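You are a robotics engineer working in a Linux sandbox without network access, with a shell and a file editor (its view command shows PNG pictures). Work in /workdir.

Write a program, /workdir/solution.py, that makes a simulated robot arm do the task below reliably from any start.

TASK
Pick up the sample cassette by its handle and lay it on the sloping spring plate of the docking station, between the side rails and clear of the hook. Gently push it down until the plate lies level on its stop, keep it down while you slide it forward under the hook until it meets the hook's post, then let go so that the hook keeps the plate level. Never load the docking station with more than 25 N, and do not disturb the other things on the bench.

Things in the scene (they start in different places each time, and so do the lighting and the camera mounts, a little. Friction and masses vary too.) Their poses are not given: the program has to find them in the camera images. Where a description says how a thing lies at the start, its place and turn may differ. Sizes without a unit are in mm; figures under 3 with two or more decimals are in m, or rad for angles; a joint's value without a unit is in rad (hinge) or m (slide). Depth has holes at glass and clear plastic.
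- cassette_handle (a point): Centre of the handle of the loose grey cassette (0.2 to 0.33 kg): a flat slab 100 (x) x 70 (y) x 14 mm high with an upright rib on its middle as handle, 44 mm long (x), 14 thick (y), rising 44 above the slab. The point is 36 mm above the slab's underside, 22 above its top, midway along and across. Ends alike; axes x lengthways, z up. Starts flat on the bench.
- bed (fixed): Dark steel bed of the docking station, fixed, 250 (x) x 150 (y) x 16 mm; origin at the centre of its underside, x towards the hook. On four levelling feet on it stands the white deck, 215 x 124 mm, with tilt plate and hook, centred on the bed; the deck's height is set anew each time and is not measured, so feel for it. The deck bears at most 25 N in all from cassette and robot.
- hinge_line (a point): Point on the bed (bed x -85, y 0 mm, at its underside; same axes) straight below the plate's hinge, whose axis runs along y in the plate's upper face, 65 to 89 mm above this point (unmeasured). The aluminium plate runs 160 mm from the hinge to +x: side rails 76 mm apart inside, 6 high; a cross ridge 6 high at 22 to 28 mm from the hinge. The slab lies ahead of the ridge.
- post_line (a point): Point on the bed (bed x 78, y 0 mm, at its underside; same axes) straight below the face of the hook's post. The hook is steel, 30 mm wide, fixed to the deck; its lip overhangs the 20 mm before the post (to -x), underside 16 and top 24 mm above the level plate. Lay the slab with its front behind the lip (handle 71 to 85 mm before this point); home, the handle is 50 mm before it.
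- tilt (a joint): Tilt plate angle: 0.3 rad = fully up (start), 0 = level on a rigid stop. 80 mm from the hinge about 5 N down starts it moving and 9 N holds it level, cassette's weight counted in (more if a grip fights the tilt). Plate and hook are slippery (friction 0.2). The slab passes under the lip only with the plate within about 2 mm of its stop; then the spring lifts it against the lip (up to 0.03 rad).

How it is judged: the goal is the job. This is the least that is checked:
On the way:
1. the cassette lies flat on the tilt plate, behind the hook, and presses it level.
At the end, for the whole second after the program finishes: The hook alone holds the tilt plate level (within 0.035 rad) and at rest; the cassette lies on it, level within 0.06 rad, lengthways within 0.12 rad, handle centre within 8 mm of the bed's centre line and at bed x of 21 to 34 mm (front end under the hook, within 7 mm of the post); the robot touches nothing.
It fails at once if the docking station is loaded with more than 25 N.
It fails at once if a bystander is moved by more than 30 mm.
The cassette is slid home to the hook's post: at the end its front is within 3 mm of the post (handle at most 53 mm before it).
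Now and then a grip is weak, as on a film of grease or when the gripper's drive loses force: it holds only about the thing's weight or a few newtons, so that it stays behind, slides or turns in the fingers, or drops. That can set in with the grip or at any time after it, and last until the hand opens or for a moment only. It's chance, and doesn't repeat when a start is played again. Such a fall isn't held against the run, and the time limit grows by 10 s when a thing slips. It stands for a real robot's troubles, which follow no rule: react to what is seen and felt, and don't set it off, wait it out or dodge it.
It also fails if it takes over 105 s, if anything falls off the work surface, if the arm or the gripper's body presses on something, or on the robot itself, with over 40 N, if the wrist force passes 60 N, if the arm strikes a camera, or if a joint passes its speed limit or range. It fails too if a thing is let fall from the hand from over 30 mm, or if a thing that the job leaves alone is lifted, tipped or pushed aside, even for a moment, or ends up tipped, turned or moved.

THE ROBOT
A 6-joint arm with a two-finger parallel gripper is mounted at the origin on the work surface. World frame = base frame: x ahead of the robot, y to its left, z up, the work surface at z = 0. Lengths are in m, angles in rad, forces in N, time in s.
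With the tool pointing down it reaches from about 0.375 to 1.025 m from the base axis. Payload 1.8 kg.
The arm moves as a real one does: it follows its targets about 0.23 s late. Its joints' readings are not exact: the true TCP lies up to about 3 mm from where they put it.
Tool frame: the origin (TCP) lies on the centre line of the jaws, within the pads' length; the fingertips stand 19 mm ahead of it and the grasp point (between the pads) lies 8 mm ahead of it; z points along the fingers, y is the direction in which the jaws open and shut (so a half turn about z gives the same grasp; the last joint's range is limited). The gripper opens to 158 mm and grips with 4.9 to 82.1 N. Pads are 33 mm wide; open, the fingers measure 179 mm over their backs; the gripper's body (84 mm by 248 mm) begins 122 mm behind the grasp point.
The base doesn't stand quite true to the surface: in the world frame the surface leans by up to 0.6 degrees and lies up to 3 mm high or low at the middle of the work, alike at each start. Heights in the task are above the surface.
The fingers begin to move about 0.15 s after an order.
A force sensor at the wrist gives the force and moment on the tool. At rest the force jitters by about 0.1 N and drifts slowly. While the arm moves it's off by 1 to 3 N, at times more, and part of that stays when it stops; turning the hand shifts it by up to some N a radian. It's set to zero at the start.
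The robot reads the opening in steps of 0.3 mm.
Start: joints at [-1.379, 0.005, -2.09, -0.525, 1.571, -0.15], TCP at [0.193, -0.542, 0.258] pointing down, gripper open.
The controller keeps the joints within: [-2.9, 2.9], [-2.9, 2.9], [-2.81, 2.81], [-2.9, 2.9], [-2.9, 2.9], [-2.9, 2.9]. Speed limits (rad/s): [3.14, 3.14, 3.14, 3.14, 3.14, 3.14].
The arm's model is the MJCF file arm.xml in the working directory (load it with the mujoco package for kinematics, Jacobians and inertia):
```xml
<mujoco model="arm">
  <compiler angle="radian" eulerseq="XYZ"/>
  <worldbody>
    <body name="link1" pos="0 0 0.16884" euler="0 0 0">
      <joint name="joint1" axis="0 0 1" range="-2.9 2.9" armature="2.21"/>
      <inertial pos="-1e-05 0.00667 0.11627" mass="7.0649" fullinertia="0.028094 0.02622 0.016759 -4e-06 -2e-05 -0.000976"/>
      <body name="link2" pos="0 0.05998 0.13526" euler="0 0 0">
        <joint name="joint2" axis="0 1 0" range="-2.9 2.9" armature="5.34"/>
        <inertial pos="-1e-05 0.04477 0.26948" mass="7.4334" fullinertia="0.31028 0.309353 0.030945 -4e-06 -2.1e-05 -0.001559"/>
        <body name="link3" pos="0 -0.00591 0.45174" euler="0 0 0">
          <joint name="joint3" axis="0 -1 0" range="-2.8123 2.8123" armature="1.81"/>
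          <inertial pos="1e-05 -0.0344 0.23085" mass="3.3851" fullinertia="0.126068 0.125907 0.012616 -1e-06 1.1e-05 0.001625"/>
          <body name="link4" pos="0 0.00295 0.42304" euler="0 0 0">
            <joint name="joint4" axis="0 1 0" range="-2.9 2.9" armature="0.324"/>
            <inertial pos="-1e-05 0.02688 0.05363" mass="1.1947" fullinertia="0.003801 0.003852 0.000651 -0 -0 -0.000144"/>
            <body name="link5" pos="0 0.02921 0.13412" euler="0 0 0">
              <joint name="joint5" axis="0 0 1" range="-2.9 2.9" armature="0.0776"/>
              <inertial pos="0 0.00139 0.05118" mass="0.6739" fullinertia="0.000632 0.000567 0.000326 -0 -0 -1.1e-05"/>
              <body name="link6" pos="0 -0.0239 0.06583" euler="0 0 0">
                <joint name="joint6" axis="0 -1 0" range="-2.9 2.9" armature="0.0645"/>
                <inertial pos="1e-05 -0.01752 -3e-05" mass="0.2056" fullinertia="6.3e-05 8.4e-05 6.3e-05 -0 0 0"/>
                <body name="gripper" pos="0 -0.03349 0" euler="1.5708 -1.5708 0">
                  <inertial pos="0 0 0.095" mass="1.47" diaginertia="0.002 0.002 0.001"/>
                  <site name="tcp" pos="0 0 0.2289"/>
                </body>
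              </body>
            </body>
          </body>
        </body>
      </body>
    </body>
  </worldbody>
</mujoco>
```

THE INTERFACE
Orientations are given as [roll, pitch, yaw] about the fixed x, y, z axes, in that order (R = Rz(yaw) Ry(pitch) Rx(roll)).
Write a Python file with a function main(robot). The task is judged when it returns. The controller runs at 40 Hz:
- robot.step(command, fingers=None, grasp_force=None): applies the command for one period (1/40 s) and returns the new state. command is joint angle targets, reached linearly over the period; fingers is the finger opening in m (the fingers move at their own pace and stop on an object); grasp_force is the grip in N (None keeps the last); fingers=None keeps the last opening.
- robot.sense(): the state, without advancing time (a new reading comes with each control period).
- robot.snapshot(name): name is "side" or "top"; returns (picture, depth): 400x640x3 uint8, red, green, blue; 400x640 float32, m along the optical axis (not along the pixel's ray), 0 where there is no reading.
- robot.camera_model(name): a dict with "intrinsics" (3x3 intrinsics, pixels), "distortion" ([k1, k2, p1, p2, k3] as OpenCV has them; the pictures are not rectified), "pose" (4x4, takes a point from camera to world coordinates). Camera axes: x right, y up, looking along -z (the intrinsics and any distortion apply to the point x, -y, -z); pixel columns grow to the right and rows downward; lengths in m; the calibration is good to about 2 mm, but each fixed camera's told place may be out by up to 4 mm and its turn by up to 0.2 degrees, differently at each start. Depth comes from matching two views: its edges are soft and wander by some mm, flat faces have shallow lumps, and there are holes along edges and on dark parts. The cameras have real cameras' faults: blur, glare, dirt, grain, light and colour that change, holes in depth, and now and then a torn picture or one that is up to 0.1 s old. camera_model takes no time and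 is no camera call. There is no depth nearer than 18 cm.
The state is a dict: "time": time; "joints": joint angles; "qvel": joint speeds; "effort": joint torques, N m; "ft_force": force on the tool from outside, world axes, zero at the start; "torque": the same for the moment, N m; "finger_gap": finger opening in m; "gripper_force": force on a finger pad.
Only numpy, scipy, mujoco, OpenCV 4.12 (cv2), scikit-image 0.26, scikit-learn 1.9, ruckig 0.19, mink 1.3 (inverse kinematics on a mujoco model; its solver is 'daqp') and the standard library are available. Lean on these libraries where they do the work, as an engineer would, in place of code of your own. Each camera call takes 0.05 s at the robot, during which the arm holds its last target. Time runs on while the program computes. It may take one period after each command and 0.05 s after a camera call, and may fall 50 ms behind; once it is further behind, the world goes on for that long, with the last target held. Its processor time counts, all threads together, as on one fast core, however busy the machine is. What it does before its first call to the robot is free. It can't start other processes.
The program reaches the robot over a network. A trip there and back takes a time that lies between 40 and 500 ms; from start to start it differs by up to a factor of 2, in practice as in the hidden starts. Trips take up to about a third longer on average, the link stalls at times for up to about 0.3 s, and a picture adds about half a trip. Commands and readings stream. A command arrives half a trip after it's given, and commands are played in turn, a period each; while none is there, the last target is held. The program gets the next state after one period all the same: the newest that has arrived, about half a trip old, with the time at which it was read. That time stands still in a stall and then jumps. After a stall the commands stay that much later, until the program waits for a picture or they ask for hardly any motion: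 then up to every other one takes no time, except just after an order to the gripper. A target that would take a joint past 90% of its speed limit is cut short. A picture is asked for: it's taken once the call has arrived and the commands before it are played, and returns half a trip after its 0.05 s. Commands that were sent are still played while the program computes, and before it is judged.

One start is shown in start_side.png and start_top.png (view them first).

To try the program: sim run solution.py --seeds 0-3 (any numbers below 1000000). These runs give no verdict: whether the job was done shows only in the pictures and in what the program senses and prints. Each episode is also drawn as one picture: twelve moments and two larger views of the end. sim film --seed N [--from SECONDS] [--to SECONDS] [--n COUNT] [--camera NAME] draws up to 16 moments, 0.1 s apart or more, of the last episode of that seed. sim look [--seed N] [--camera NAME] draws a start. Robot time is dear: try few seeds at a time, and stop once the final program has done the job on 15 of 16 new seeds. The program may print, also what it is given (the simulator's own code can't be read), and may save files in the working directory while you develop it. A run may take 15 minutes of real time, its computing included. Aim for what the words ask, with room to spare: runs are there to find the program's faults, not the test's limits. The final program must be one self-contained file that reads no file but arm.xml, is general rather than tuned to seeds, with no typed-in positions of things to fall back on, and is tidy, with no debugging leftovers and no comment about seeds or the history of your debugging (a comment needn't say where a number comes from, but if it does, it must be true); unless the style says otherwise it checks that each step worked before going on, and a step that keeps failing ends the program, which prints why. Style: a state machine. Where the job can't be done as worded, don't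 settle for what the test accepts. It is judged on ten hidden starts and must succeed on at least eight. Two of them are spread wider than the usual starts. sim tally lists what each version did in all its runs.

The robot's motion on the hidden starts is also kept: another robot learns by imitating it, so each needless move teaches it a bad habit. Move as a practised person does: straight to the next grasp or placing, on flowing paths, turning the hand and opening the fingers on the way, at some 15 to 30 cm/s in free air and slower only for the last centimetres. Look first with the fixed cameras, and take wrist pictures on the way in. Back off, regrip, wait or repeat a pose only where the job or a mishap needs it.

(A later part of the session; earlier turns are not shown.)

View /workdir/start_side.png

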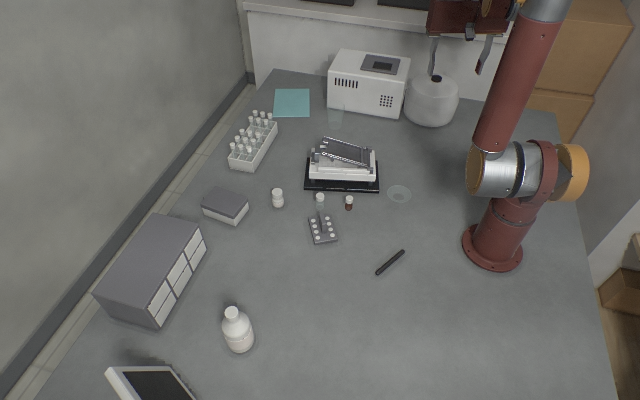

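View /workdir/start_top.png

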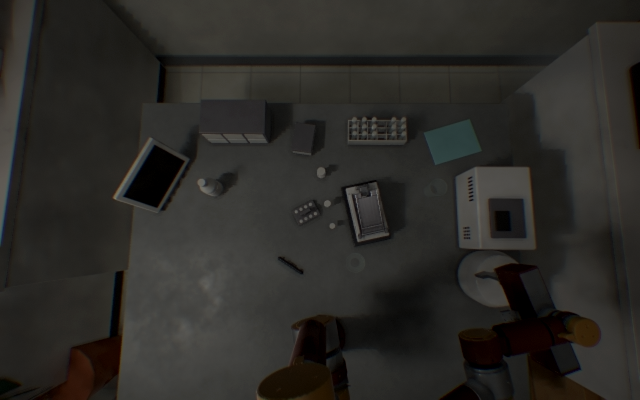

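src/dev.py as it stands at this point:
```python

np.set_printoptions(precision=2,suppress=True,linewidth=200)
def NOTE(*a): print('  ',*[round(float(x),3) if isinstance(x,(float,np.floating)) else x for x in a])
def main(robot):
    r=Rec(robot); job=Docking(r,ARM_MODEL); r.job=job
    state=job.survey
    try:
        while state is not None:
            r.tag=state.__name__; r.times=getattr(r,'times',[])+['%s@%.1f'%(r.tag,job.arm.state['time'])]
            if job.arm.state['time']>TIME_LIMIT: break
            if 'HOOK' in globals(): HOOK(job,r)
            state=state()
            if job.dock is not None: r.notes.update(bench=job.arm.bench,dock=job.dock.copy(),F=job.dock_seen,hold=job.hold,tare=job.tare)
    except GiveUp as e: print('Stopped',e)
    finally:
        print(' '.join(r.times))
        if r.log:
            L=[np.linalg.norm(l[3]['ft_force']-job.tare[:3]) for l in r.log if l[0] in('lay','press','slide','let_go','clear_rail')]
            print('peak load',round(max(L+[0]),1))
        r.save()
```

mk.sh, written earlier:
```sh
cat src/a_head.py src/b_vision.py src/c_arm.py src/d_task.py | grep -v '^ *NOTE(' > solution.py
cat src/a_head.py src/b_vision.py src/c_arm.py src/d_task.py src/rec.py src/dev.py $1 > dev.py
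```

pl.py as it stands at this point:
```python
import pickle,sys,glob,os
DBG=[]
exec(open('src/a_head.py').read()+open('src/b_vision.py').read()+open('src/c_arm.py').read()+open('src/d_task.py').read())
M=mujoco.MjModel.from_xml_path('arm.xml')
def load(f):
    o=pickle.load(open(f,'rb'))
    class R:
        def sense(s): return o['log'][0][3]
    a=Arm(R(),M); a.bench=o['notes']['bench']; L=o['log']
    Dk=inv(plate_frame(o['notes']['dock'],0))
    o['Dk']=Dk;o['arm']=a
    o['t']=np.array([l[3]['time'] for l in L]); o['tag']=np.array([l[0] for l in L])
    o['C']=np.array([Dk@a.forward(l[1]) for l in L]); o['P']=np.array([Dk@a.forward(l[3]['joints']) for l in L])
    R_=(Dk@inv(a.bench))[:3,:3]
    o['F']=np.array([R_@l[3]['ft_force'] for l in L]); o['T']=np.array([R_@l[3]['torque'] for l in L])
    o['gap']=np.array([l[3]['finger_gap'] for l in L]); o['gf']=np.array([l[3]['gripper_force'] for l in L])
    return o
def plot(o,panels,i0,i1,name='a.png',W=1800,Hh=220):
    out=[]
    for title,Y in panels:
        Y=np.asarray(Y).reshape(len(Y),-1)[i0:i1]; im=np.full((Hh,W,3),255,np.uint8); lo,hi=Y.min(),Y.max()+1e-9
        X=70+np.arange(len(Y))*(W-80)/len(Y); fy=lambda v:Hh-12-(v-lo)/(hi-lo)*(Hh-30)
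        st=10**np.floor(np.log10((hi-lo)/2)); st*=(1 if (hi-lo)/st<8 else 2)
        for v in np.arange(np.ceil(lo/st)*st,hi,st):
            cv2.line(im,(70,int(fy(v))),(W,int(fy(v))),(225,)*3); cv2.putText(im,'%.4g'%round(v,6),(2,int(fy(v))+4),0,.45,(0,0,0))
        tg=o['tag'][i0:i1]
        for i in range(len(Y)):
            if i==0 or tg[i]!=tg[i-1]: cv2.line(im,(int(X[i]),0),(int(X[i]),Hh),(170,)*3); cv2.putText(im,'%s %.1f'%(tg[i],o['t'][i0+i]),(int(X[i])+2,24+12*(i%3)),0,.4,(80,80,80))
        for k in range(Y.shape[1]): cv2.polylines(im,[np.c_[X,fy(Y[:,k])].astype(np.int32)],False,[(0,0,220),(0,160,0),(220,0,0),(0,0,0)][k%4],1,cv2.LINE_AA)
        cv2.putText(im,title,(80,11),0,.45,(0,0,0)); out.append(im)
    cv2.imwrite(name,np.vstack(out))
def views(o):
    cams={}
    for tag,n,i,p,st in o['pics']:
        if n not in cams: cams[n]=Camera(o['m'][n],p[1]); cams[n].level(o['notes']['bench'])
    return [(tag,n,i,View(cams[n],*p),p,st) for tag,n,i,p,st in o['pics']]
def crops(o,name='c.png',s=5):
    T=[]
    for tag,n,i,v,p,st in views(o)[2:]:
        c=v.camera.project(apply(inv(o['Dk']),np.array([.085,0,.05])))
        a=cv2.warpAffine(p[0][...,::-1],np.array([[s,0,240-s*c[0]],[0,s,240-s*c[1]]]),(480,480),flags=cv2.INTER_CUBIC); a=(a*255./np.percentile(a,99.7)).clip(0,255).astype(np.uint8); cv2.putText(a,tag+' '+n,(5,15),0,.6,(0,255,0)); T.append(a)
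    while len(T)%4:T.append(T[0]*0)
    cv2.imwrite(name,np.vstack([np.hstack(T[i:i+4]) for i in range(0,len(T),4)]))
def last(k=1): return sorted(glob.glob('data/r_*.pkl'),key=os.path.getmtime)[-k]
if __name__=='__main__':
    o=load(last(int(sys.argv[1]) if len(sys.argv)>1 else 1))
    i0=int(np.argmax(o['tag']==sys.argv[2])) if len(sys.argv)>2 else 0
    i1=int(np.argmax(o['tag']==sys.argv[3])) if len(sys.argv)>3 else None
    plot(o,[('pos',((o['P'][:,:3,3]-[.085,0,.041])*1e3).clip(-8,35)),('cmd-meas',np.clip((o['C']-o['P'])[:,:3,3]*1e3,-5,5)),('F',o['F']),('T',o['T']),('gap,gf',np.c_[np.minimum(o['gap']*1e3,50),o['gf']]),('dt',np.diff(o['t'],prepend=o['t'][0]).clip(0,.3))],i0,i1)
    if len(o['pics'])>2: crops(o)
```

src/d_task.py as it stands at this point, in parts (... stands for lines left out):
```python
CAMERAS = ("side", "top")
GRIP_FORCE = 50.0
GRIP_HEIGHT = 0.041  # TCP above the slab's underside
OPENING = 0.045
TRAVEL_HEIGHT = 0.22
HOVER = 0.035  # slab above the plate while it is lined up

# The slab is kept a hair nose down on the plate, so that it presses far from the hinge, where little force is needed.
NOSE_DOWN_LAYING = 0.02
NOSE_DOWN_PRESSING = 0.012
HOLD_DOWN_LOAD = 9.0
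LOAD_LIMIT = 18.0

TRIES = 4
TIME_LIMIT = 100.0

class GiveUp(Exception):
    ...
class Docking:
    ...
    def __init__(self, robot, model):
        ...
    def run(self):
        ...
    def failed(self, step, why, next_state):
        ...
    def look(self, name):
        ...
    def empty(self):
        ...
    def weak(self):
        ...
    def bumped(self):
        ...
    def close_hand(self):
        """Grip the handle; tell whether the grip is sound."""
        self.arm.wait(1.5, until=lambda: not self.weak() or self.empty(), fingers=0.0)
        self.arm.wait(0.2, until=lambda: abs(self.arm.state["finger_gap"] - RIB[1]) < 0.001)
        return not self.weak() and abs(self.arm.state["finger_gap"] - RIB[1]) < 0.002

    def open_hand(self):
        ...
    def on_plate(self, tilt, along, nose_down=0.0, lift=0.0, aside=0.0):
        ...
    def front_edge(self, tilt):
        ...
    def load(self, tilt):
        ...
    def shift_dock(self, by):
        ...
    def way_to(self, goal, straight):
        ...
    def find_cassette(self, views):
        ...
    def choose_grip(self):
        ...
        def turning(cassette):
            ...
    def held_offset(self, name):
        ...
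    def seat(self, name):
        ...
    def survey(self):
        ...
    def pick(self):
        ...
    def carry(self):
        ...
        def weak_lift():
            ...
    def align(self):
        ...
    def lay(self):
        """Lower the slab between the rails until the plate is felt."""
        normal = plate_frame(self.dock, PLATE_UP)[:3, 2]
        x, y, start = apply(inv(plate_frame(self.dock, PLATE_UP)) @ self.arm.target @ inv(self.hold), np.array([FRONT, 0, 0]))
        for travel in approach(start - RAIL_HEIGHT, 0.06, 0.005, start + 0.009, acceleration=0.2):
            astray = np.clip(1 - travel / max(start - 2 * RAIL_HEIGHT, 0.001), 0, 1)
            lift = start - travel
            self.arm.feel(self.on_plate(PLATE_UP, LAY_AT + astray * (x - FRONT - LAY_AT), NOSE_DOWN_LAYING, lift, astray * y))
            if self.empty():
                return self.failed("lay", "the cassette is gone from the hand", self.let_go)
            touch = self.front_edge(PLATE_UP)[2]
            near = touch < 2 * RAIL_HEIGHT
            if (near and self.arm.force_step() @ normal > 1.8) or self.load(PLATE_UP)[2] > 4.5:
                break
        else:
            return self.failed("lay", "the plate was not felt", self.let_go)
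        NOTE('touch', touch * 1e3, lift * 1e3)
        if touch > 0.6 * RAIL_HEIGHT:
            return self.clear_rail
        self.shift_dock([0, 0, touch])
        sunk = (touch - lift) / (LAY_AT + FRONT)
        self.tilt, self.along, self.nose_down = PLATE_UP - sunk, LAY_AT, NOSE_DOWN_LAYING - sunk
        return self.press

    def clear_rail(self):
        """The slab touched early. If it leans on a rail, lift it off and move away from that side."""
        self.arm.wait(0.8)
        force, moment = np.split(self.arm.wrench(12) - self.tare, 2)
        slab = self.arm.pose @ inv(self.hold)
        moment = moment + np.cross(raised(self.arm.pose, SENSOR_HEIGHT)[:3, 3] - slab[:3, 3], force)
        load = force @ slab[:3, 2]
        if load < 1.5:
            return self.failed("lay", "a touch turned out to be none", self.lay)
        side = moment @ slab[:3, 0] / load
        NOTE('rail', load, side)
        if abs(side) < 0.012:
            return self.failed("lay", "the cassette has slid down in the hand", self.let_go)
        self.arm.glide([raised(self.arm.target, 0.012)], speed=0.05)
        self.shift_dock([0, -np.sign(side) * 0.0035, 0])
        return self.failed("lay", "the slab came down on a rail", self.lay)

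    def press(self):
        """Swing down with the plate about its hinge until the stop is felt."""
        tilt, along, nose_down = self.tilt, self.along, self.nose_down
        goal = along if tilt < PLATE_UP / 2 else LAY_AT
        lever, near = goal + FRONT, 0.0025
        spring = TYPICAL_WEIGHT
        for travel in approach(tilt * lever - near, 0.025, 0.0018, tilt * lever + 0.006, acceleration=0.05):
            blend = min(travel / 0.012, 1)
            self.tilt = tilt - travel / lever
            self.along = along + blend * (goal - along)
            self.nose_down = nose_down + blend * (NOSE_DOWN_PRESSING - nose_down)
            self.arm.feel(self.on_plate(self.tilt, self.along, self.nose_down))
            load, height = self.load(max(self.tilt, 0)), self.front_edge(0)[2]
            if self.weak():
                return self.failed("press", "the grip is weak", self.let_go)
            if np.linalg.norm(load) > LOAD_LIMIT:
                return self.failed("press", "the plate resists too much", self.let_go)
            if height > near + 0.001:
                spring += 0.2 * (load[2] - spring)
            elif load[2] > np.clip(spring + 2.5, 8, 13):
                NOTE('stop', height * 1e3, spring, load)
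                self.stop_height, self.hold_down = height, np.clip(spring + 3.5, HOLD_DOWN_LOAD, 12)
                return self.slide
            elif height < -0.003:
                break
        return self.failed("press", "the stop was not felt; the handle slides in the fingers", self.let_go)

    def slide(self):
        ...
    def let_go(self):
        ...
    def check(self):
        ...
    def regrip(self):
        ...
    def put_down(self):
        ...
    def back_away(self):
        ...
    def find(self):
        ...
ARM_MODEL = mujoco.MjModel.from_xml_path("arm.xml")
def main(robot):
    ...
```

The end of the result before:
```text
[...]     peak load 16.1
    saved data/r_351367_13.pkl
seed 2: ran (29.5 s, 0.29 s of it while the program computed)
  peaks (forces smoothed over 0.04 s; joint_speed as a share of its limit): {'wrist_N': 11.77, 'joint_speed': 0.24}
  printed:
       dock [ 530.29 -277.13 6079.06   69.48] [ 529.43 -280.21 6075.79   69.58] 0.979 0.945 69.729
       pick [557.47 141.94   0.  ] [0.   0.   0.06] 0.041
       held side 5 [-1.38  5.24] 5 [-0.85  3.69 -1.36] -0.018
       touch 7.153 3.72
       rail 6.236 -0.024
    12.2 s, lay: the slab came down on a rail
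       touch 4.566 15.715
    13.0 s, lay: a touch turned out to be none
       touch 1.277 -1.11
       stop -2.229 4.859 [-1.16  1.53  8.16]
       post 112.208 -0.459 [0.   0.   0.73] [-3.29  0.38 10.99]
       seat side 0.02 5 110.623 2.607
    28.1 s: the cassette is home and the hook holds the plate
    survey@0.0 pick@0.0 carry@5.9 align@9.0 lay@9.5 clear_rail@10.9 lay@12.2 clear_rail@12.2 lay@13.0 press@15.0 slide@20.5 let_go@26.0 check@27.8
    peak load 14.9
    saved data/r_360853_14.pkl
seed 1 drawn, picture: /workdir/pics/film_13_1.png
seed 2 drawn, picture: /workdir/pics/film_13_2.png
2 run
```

```bash
cd /workdir; python pl.py 2 align; cp a.png a1.png; python pl.py 1 align
```

View /workdir/a1.png

View /workdir/a.png

View /workdir/c.png

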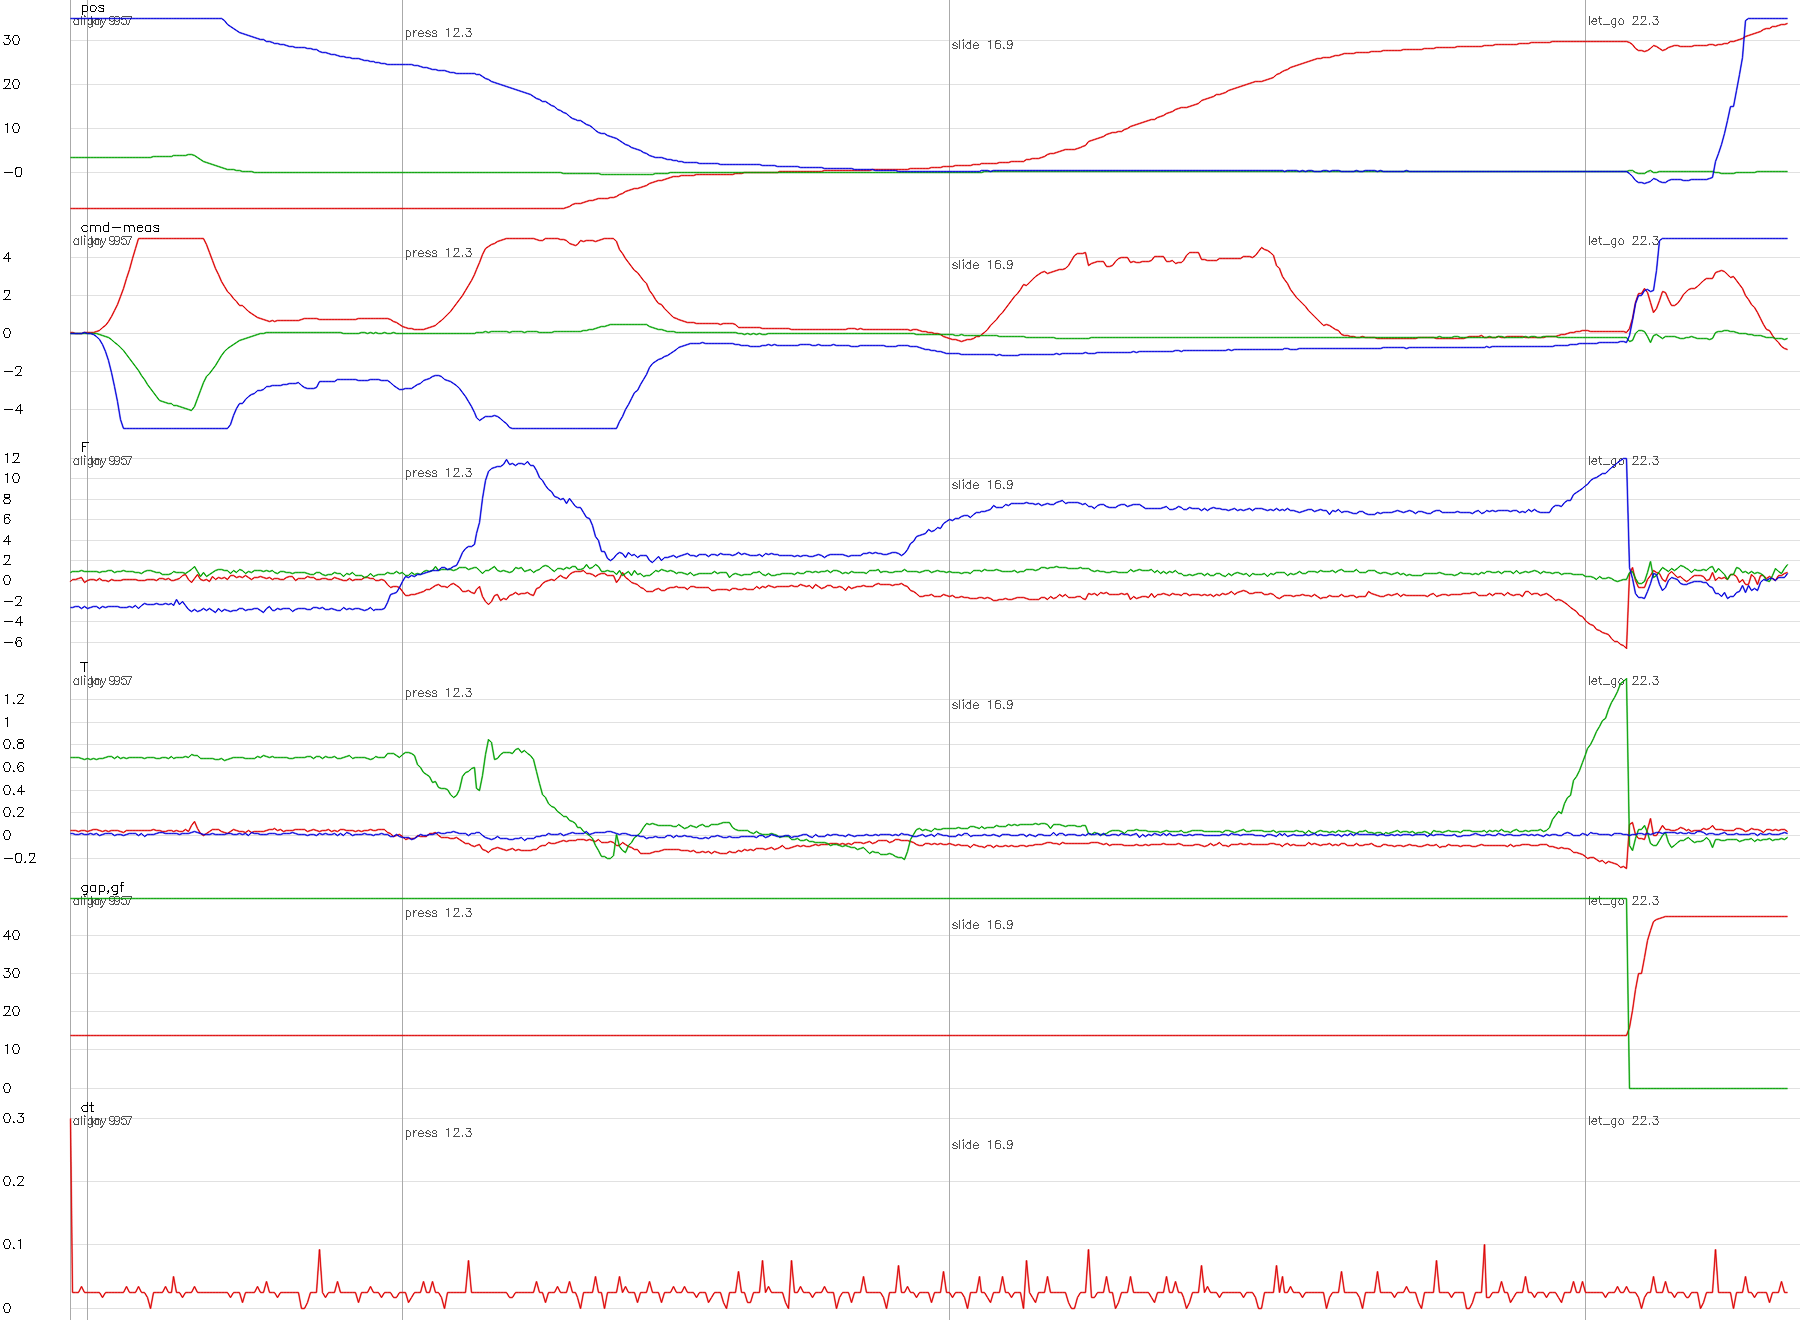

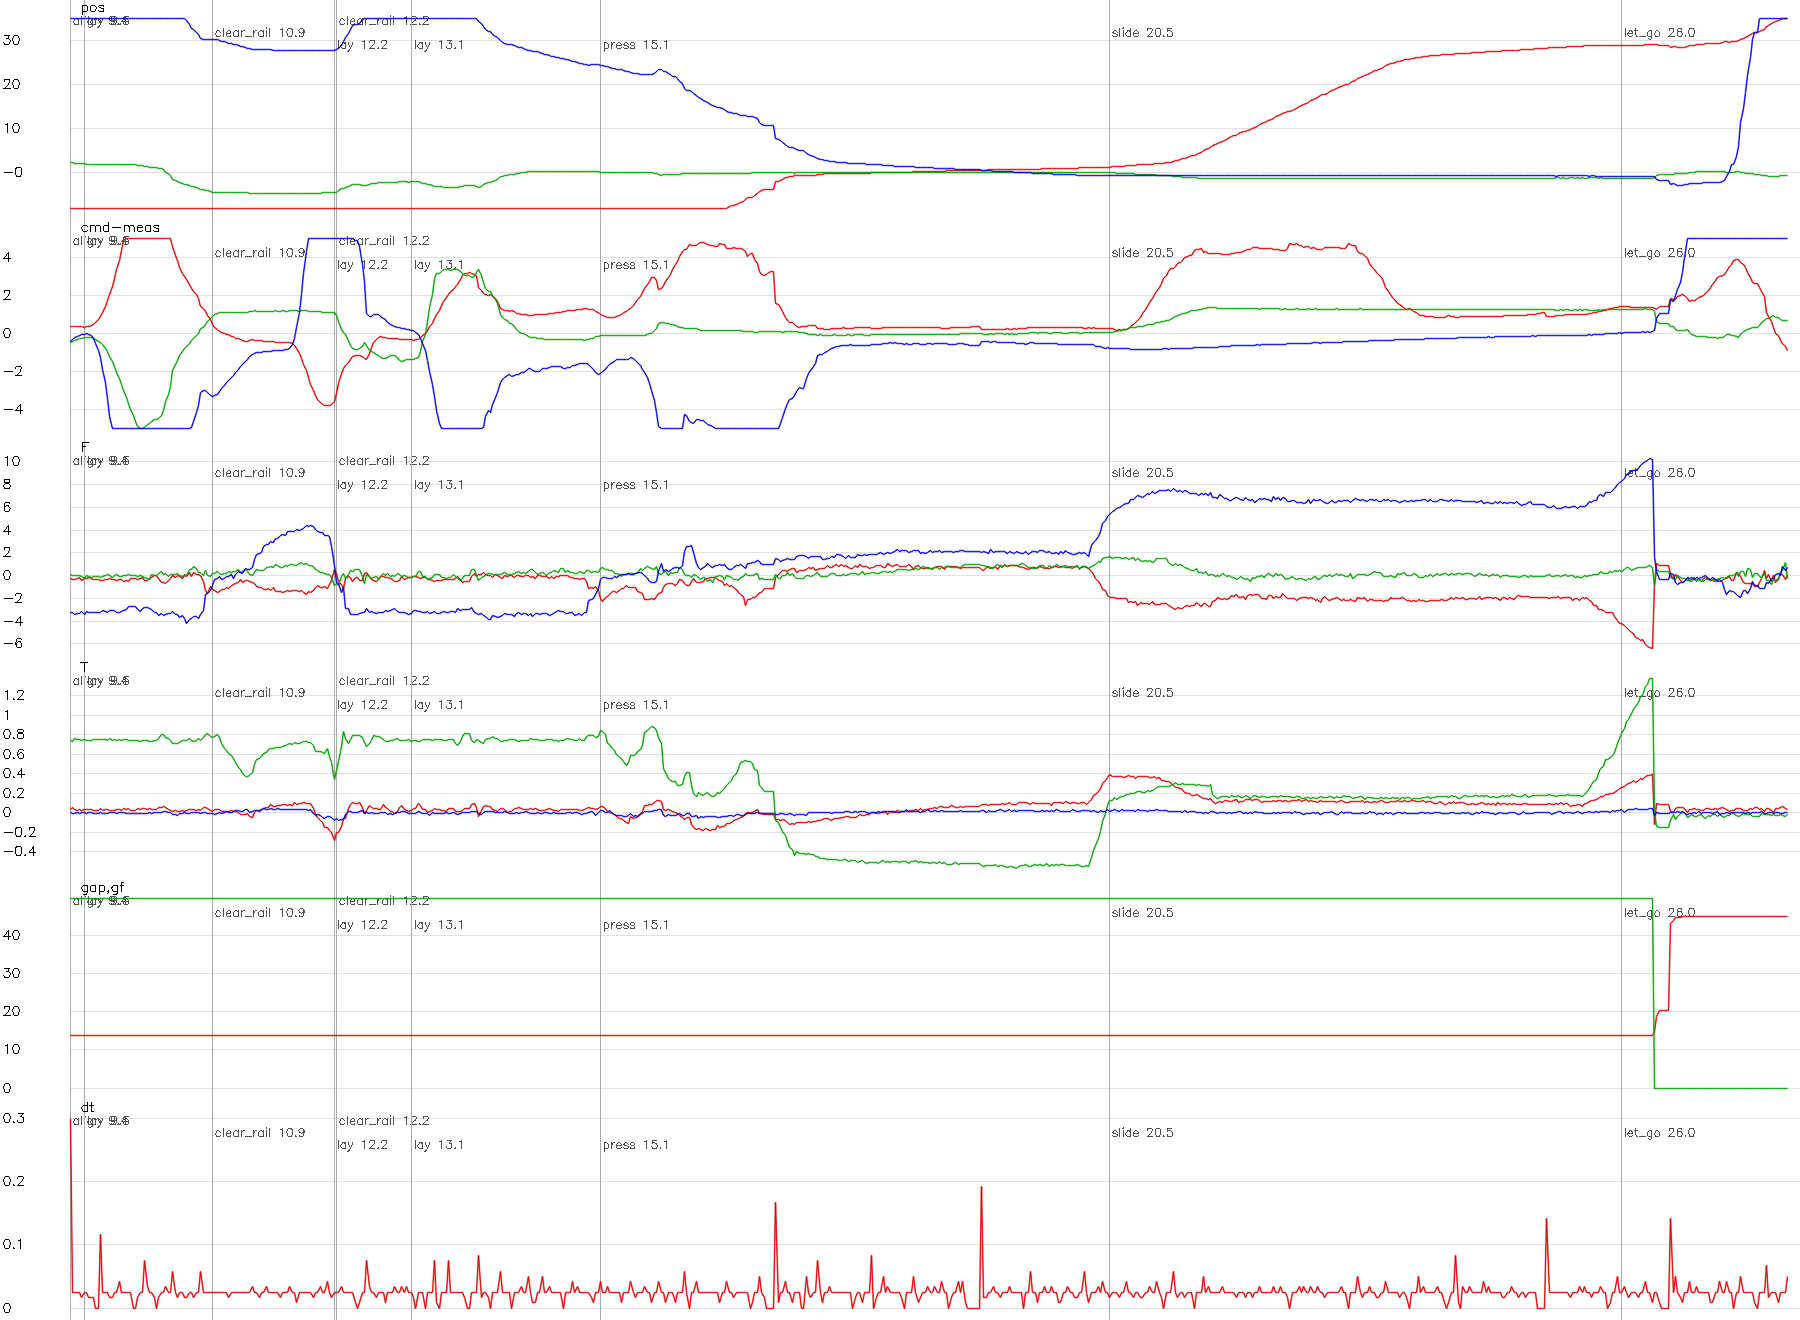

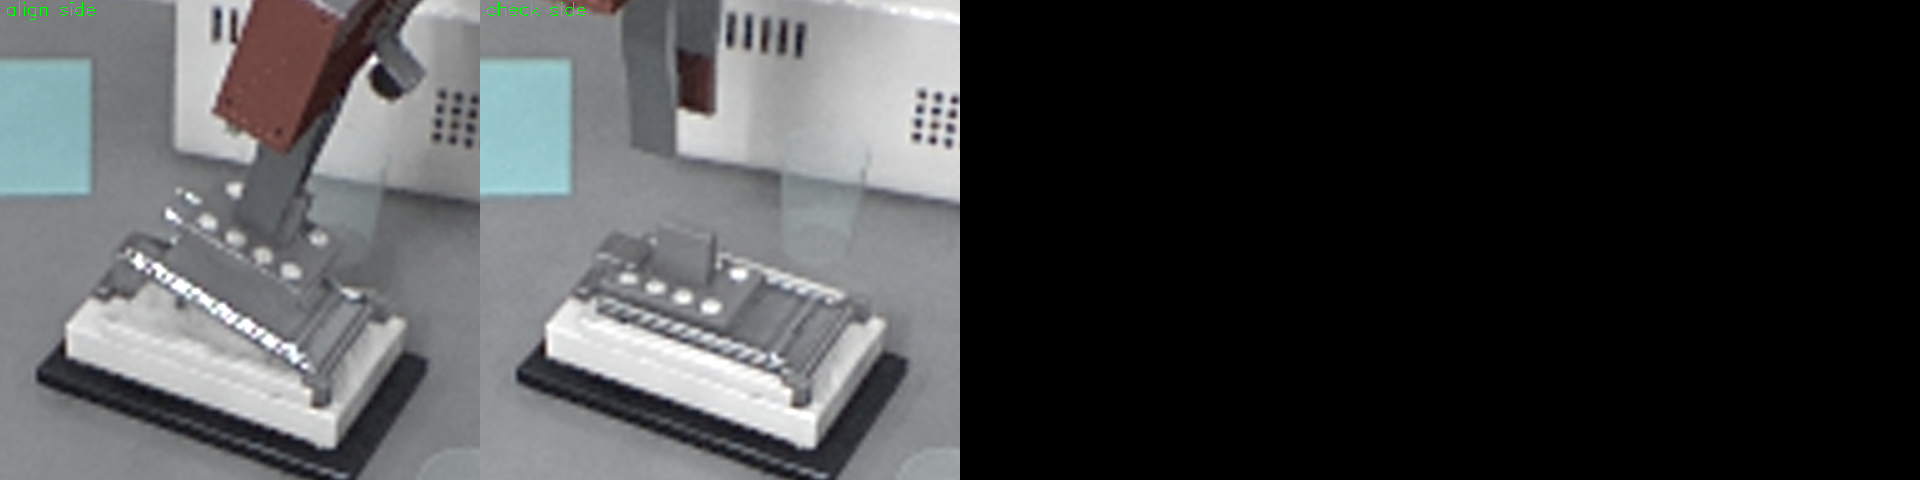

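```bash
cd /workdir; cat > t4.py <<'E'
from pl import *
np.set_printoptions(precision=2,suppress=True,linewidth=200)
o=load(last()); L=o['log']
qc=np.array([l[1] for l in L]); q=np.array([l[3]['joints'] for l in L])
i0=int(np.argmax(o['tag']=='lay'))
for i in range(i0,i0+100,5): print(o['tag'][i],(qc[i-16]-qc[i0])*1e3,(qc[i-16]-q[i])*1e3)
i=int(np.argmax(o['gf']>10)); print('at grip',(o['P'][i-2:i+20:3,:3,3]-o['C'][i,:3,3])*1e3)
# edge-bias study
def meas(view,dock,gam):
    camera=view.camera; smooth=cv2.GaussianBlur((view.grey/255)**gam,(0,0),.6)
    middles,normals,on_deck=dock_outline(camera.eye,dock); tang=np.cross([0,0,1],normals)
    px=lambda d,sh=0.:camera.project(apply(bed_frame(d),middles+sh+np.outer(on_deck,[0,0,d[3]])))
    c=px(dock); al=px(dock,.007*tang)-c; ac=al[:,::-1]*[1,-1]/np.linalg.norm(al,axis=1,keepdims=True); ac*=np.sign(((px(dock,.001*normals)-c)*ac).sum(1,keepdims=True))
    st=np.arange(-2.5,2.51,.1); pr=sample(smooth,c[:,None,None]+st[:,None,None]*ac[:,None,None]+np.linspace(-1,1,7)[:,None]*al[:,None,None]).mean(2)
    rise=(pr[:,10:]-pr[:,:-10])[:,5:-5]*np.where(on_deck,-1,1)[:,None]; off=st[10:-10][rise.argmax(1)]
    return {(('deck' if k else 'bed'),nm):np.median(off[(on_deck==k)&((normals@n)>.5)]) if ((on_deck==k)&((normals@n)>.5)).sum()>1 else np.nan for k in(0,1) for nm,n in (('+x',[1,0,0]),('-x',[-1,0,0]),('+y',[0,1,0]),('-y',[0,-1,0]))}
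for n in ('top','side'):
  for k in range(8):
    o=pickle.load(open(f'data/s{k}.pkl','rb'))
    cams=[Camera(o[m+'_m'],o[m][0][1]) for m in('side','top')]
    bench=frame(WORK_CENTRE,np.mean([c.lean for c in cams],0))@frame(-WORK_CENTRE)
    for c in cams:c.level(bench)
    V=[View(c,*o[m][0]) for c,m in zip(cams,('side','top'))]
    d=np.r_[match_dock(height_map(V)),.077]; d[3]=np.nanmean([hinge_height_from_depth(v,d) for v in V]); v=V[n=='top']
    f=fit_dock(v,d)[0]
    print(n,k,round(f[1],2),round((f[3]-d[3])*1e3,1),*[np.array(list(meas(v,f,g).values())) for g in(1,2.2)])
E
python t4.py
```

```text
lay [ 0.   -0.01 -0.    0.01 -0.    0.  ] [-0.21  0.95  0.51 -0.77  0.25 -0.06]
lay [ 0.   -0.01 -0.    0.01 -0.    0.  ] [-0.08  0.59  0.55 -0.48  0.16 -0.04]
lay [ 0.   -0.01 -0.    0.01 -0.    0.  ] [ 0.07  0.15  0.54 -0.15  0.07 -0.01]
lay [ 0.   -0.01 -0.    0.01 -0.    0.  ] [ 0.09  0.01  0.53 -0.    0.04 -0.01]
lay [-0.01  1.33  0.13 -1.2   0.   -0.01] [ 0.03 -0.02  0.61  0.4  -0.    0.  ]
lay [-0.09 10.29  1.03 -9.25  0.02 -0.09] [-0.06  6.3   1.44 -5.05 -0.02 -0.05]
lay [ -0.26  29.61   3.17 -26.4    0.06  -0.26] [-0.22  7.79  3.44 -6.5   0.03 -0.06]
lay [ -0.48  54.73   6.34 -48.32   0.12  -0.47] [ -0.41  16.2    4.62 -14.82   0.05  -0.16]
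lay [ -0.68  78.15   9.7  -68.35   0.17  -0.67] [ -0.56  12.92   2.71 -11.69   0.15  -0.22]
lay [  0.62  92.38  10.64 -81.83  -0.15   0.6 ] [  0.74  11.79   1.73 -11.96  -0.16   1.03]
lay [  1.1   97.56  11.   -86.72  -0.27   1.08] [ 1.19  5.07  0.62 -5.39 -0.28  1.52]
clear_rail [  1.3   99.67  11.15 -88.7   -0.32   1.27] [ 1.41  3.09 -0.23 -1.32 -0.24  1.67]
clear_rail [  1.49 101.73  11.31 -90.63  -0.37   1.46] [ 1.61  2.36 -0.54 -0.2  -0.49  1.95]
clear_rail [  1.69 103.78  11.46 -92.56  -0.42   1.65] [ 1.73  2.05 -0.64 -0.07 -0.97  1.16]
clear_rail [  1.88 105.84  11.62 -94.49  -0.46   1.84] [ 1.93  1.93 -0.68 -0.25 -1.24  0.8 ]
clear_rail [  1.88 105.84  11.62 -94.49  -0.46   1.84] [ 1.88  0.97 -0.73  0.39 -0.94  0.43]
clear_rail [  1.88 105.84  11.62 -94.49  -0.46   1.84] [ 1.86  0.66 -0.78  0.66 -1.    0.23]
clear_rail [  1.88 105.84  11.62 -94.49  -0.46   1.84] [ 1.86  0.47 -0.86  0.75 -1.    0.1 ]
clear_rail [  1.88 105.84  11.62 -94.49  -0.46   1.84] [ 1.86  0.34 -0.88  0.81 -1.    0.02]
clear_rail [  1.88 105.84  11.62 -94.49  -0.46   1.84] [ 1.85  0.24 -0.93  0.88 -0.99 -0.03]
at grip [[-0.13  0.68  0.89]
 [ 0.25  0.58  0.88]
 [ 0.27  0.65  0.82]
 [ 0.38  0.66  0.81]
 [ 0.45  0.67  0.81]
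 [ 0.47  0.67  0.81]
 [ 0.53  0.69  0.8 ]
 [ 0.53  0.69  0.8 ]]
top 0 -0.25 2.8 [ 0.2  0.1  0.   nan  0.  -0.1  0.   0. ] [ 0.45  0.3   0.1    nan -0.1  -0.2  -0.2  -0.05]
top 1 0.26 0.0 [ 0.6  0.5  nan  0.2 -0.1 -0.1 -0.1 -0.2] [ 0.65  0.6    nan  0.3  -0.2  -0.2  -0.1  -0.7 ]
top 2 -0.28 -0.2 [ 0.3  0.2 -0.2  nan  0.  -0.1  0.1  0.3] [ 0.45  0.4   0.3    nan -0.2  -0.4  -0.2   0.1 ]
top 3 0.18 5.8 [ 0.75  0.     nan  0.    0.    0.1   0.   -0.2 ] [ 0.75  0.1    nan  0.1   0.    0.    0.   -1.1 ]
top 4 -0.13 -3.8 [ nan  0.   0.1  0.1 -0.1 -0.1 -0.2 -0.1] [ nan  0.2  0.3  0.2 -0.1 -0.2 -0.5 -0.2]
top 5 0.29 -0.1 [-0.2   0.3    nan  0.05  0.1  -0.2  -0.3  -0.1 ] [ 0.1  0.5  nan  0.1  0.1 -0.2 -0.3 -0.3]
top 6 -0.2 0.1 [  nan  0.    0.05   nan  0.   -0.1  -0.1  -0.4 ] [ nan  0.1  0.3  nan -0.3 -0.1 -0.5 -0.4]
top 7 0.19 1.0 [ nan  0.   nan  0.1  0.   0.   0.3 -0.9] [  nan  0.4    nan  0.35 -0.2  -0.4   0.05 -1.5 ]
side 0 -0.24 0.8 [ nan  0.   0.   nan -0.3  0.   0.   nan] [ nan  0.1  0.2  nan -0.3 -0.1 -0.2  nan]
side 1 0.26 -0.0 [-0.3  -0.2   0.05   nan -0.25  0.    0.     nan] [-0.3  -0.2   0.15   nan -0.5   0.   -0.1    nan]
side 2 -0.28 -0.2 [ nan  0.   0.   nan -0.1  0.   0.   nan] [  nan  0.1   0.1    nan -0.15 -0.2  -0.2    nan]
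side 3 0.18 2.0 [  nan  0.    0.     nan -0.15  0.    0.     nan] [  nan  0.    0.15   nan -0.2  -1.   -0.1    nan]
side 4 -0.13 -0.1 [ nan  0.   0.   nan -0.1  0.   0.   nan] [  nan  0.1   0.1    nan -0.15 -0.1  -0.1    nan]
side 5 0.29 -0.6 [ nan  0.1  0.   nan -0.1 -0.2  0.   nan] [  nan  0.1   0.1    nan -0.15 -0.3  -0.1    nan]
side 6 -0.2 0.6 [-0.55 -0.1   0.     nan  0.    0.1   0.     nan] [-0.45  0.    0.1    nan -0.05  0.   -0.2    nan]
side 7 0.19 2.9 [nan 0.  0.  nan 0.2 0.  0.  nan] [ nan  0.1  0.1  nan  0.2 -0.1 -0.1  nan]
```

```bash
cd /workdir; python - <<'E'
s=open('src/d_task.py').read()
s=s.replace("NOSE_DOWN_LAYING = 0.02\n","NOSE_DOWN_LAYING = 0.03\n")
s=s.replace('''        self.arm.wait(0.2, until=lambda: abs(self.arm.state["finger_gap"] - RIB[1]) < 0.001)
''','''        self.arm.wait(0.2, until=lambda: abs(self.arm.state["finger_gap"] - RIB[1]) < 0.001)
        self.hold[2, 3] += (inv(self.arm.target) @ self.arm.pose)[2, 3]
''')
s=s.replace('''            blend = min(travel / 0.012, 1)
            self.tilt = tilt - travel / lever
            self.along = along + blend * (goal - along)
            self.nose_down = nose_down + blend * (NOSE_DOWN_PRESSING - nose_down)
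''','''            self.tilt = tilt - travel / lever
            self.along = np.interp(travel, [0, 0.015], [along, goal])
            wanted = np.interp(self.tilt, [0.03, 0.2], [NOSE_DOWN_PRESSING, NOSE_DOWN_LAYING])
            self.nose_down = np.interp(travel, [0, 0.002], [nose_down, wanted])
''')
s=s.replace("astray = np.clip(1 - travel / max(start - 2 * RAIL_HEIGHT, 0.001), 0, 1)","astray = max(1 - 3 * travel / start, 0)")
s=s.replace('''        self.shift_dock([0, -np.sign(side) * 0.0035, 0])
''','''        self.shift_dock([0, -np.sign(side) * 0.003, 0])
        self.arm.glide([self.on_plate(PLATE_UP, LAY_AT, NOSE_DOWN_LAYING, 2.5 * RAIL_HEIGHT)], speed=0.05)
        self.arm.wait(0.5)
''').replace("self.arm.glide([raised(self.arm.target, 0.012)], speed=0.05)","self.arm.glide([raised(self.arm.target, RAIL_HEIGHT)], speed=0.05)")
open('src/d_task.py','w').write(s)
E
cat > src/hook_probe.py <<'E'
def HOOK(job,r):
    if r.tag=='align': r.notes['dock0']=job.dock.copy(); r.notes['hold0']=job.hold.copy()
    if r.tag!='press' or 'rails' in r.notes: return
    a=job.arm; r.tag='probe'; P=lambda y:job.on_plate(PLATE_UP,LAY_AT,0.,.002,y)
    a.glide([P(0)],speed=.02); a.wait(.6); y=0; ys=[]
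    T=plate_frame(job.dock,PLATE_UP); T0=plate_frame(r.notes['dock0'],PLATE_UP); t0=a.wrench(6)
    for sg in (1,-1):
        while abs(y)<.012:
            y+=sg*.004*DT; a.feel(P(y))
            if sg*((a.wrench()-t0)[3:]@T[:3,0])<-.35: break
        ys.append((inv(T0)@a.pose@inv(job.hold))[1,3])
    r.notes['rails']=ys; NOTE('RAILS',np.array(ys)*1e3,'true offset',-np.mean(ys)*1e3)
    job.shift_dock([0,np.mean(ys)-(inv(T0)@T)[1,3],0])
    a.glide([job.on_plate(PLATE_UP,LAY_AT,NOSE_DOWN_LAYING,.0,0)],speed=.01); a.wait(.3)
    job.tilt,job.nose_down=PLATE_UP,NOSE_DOWN_LAYING; r.tag='press'
E
sh mk.sh src/hook_probe.py; sim run dev.py --seeds 0,3-7 | grep -v drawn
```

```text
seed 0: ran (35.16 s, 0.28 s of it while the program computed)
  peaks (forces smoothed over 0.04 s; joint_speed as a share of its limit): {'wrist_N': 12.49, 'joint_speed': 0.37}
  printed:
       dock [ 468.54 -244.72 6042.21   65.38] [ 469.46 -245.71 6038.95   67.44] 0.979 1.0 64.619
       pick [539.38 318.92   0.  ] [ 0.    0.   -1.33] 0.041
       held side 0 [ 4. 12.] 0 [ 4. 12. -0.] 0.0
       held top 2 [5.81 2.84] 2 [ 5.69  2.73 -0.39] 0.005
       touch 0.626 -2.155
       RAILS [-0.02 -4.91] true offset 2.463
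       stop 1.037 5.58 [1.03 0.61 8.32]
       post 113.838 -0.347 [0.   0.   1.89] [-3.83 -0.3  11.56]
       seat side 0.02 5 110.547 2.162
    33.8 s: the cassette is home and the hook holds the plate
    survey@0.0 pick@0.0 carry@6.4 align@10.1 lay@11.0 press@13.6 slide@23.9 let_go@31.6 check@33.4
    peak load 15.7
    saved data/r_367428_16.pkl
seed 3: ran (47.69 s, 0.43 s of it while the program computed)
  peaks (forces smoothed over 0.04 s; joint_speed as a share of its limit): {'wrist_N': 13.47, 'joint_speed': 0.18}
  printed:
       dock [482.91 179.4   40.82  78.08] [482.09 177.19  33.37  81.94] 0.958 0.737 76.096
       pick [ 627.17 -307.17    0.  ] [ 0.    0.   -1.37] 0.041
    5.7 s, carry: the grip is weak or was knocked
       pick [ 627.58 -303.32    0.  ] [ 0.    0.   -1.39] 0.041
    12.7 s, carry: the grip is weak or was knocked
       pick [ 629.05 -304.52    0.  ] [ 0.   0.  -1.4] 0.041
       held side 4 [1.46 0.82] 4 [1.61 0.89 0.09] -0.01
       held top 2 [ 3.22 -1.28] 2 [ 2.85 -1.09 -0.85] 0.012
       touch 1.725 -1.28
       RAILS [ 2.98 -2.08] true offset -0.453
       stop 0.029 5.189 [-1.61 -0.07  8.43]
       post 115.156 -0.363 [0.   0.   1.04] [-3.99 -0.35 10.88]
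       seat side 0.02 5 112.19 2.42
    46.2 s: the cassette is home and the hook holds the plate
    survey@0.0 pick@0.0 carry@4.9 put_down@5.7 back_away@6.8 find@8.7 pick@9.7 carry@11.9 put_down@12.7 back_away@13.8 find@15.8 pick@16.6 carry@18.8 align@22.5 lay@23.5 press@25.9 slide@36.8 let_go@44.0 check@45.8
    peak load 16.4
    saved data/r_375172_18.pkl
seed 4: ran (31.61 s, 0.26 s of it while the program computed)
  peaks (forces smoothed over 0.04 s; joint_speed as a share of its limit): {'wrist_N': 12.45, 'joint_speed': 0.31}
  printed:
       dock [ 565.68 -130.22 6075.05   76.94] [ 566.42 -129.76 6070.54   73.28] 0.939 1.0 77.064
       pick [479.59 291.55   0.  ] [ 0.    0.   -0.83] 0.049
       held side 5 [0.87 2.55] 5 [ 1.2   1.73 -0.74] -0.009
       touch 0.032 -2.655
       RAILS [ 1.35 -4.  ] true offset 1.326
       stop 0.153 5.463 [-2.89  5.85  8.11]
       post 111.972 -0.265 [ 0.    3.11 -0.07] [-4.23  2.73 10.41]
       seat side 0.02 5 110.65 -0.323
    30.2 s: the cassette is home and the hook holds the plate
    survey@0.0 pick@0.0 carry@6.3 align@9.4 lay@9.9 press@12.5 slide@23.3 let_go@28.2 check@29.9
    peak load 15.3
    saved data/r_353494_15.pkl
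seed 5: ran (33.81 s, 0.28 s of it while the program computed)
  peaks (forces smoothed over 0.04 s; joint_speed as a share of its limit): {'wrist_N': 13.11, 'joint_speed': 0.3}
  printed:
       dock [ 387.01  285.61 -105.45   71.17] [ 388.75  285.35 -106.83   71.74] 0.98 0.945 71.814
       pick [ 586.82 -161.21    0.  ] [ 0.    0.   -2.11] 0.041
       held top 3 [3.93 1.33] 3 [3.65 1.3  0.68] 0.023
       touch -0.846 -4.03
       RAILS [ 1.05 -4.13] true offset 1.543
       stop 0.499 5.329 [-0.4  -0.71  8.33]
       post 113.404 -0.259 [0.   0.   1.29] [-4.02 -0.25 10.98]
       seat side 0.02 5 112.062 3.095
    32.4 s: the cassette is home and the hook holds the plate
    survey@0.0 pick@0.0 carry@5.4 align@9.3 lay@9.9 press@12.8 slide@23.2 let_go@30.1 check@31.9
    peak load 15.2
    saved data/r_362158_17.pkl
seed 6: ran (32.92 s, 0.3 s of it while the program computed)
  peaks (forces smoothed over 0.04 s; joint_speed as a share of its limit): {'wrist_N': 11.76, 'joint_speed': 0.22}
  printed:
       dock [ 566.87 -201.22  -61.39   85.58] [ 568.5  -202.85  -64.68   85.1 ] 0.98 0.962 84.977
       pick [577.74 203.5    0.  ] [ 0.    0.   -0.17] 0.041
       held side 5 [1.69 1.18] 5 [1.45 3.38 1.9 ] 0.0
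       touch -0.088 -2.53
       RAILS [ 1.81 -3.34] true offset 0.766
       stop -0.068 5.386 [-3.18  6.22  8.04]
       post 112.392 -0.433 [ 0.    3.18 -0.07] [-3.64 -0.38 10.27]
       seat side 0.02 5 111.069 0.565
    31.4 s: the cassette is home and the hook holds the plate
    survey@0.0 pick@0.0 carry@6.2 align@9.2 lay@9.8 press@12.6 slide@24.5 let_go@29.3 check@31.1
    peak load 14.7
    saved data/r_389911_19.pkl
seed 7: ran (38.25 s, 0.53 s of it while the program computed)
  peaks (forces smoothed over 0.04 s; joint_speed as a share of its limit): {'wrist_N': 11.07, 'joint_speed': 0.29}
  printed:
       dock [ 614.49  187.61 6149.41   72.87] [ 613.63  186.76 6144.15   70.98] 0.959 0.868 69.991
       pick [ 476.48 -147.53    0.  ] [0.   0.   0.34] 0.041
    5.9 s, carry: the grip is weak or was knocked
       pick [ 476.98 -143.48    0.  ] [0.   0.   0.33] 0.041
       held side 2 [-2.92  1.64] 2 [-3.41  2.67  1.12] 0.015
       touch -1.367 -4.155
       RAILS [ 0.88 -4.27] true offset 1.697
       stop -1.823 4.962 [-1.48 -0.39  8.02]
       post 111.959 -0.419 [0.   0.   0.51] [-3.34  0.27 10.96]
       seat side 0.02 5 112.128 3.177
    36.8 s: the cassette is home and the hook holds the plate
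    survey@0.0 pick@0.0 carry@5.0 put_down@5.9 back_away@6.9 find@8.7 pick@9.4 carry@11.7 align@14.6 lay@15.0 press@18.0 slide@29.9 let_go@34.8 check@36.4
    peak load 14.1
    saved data/r_351072_20.pkl
6 run
```

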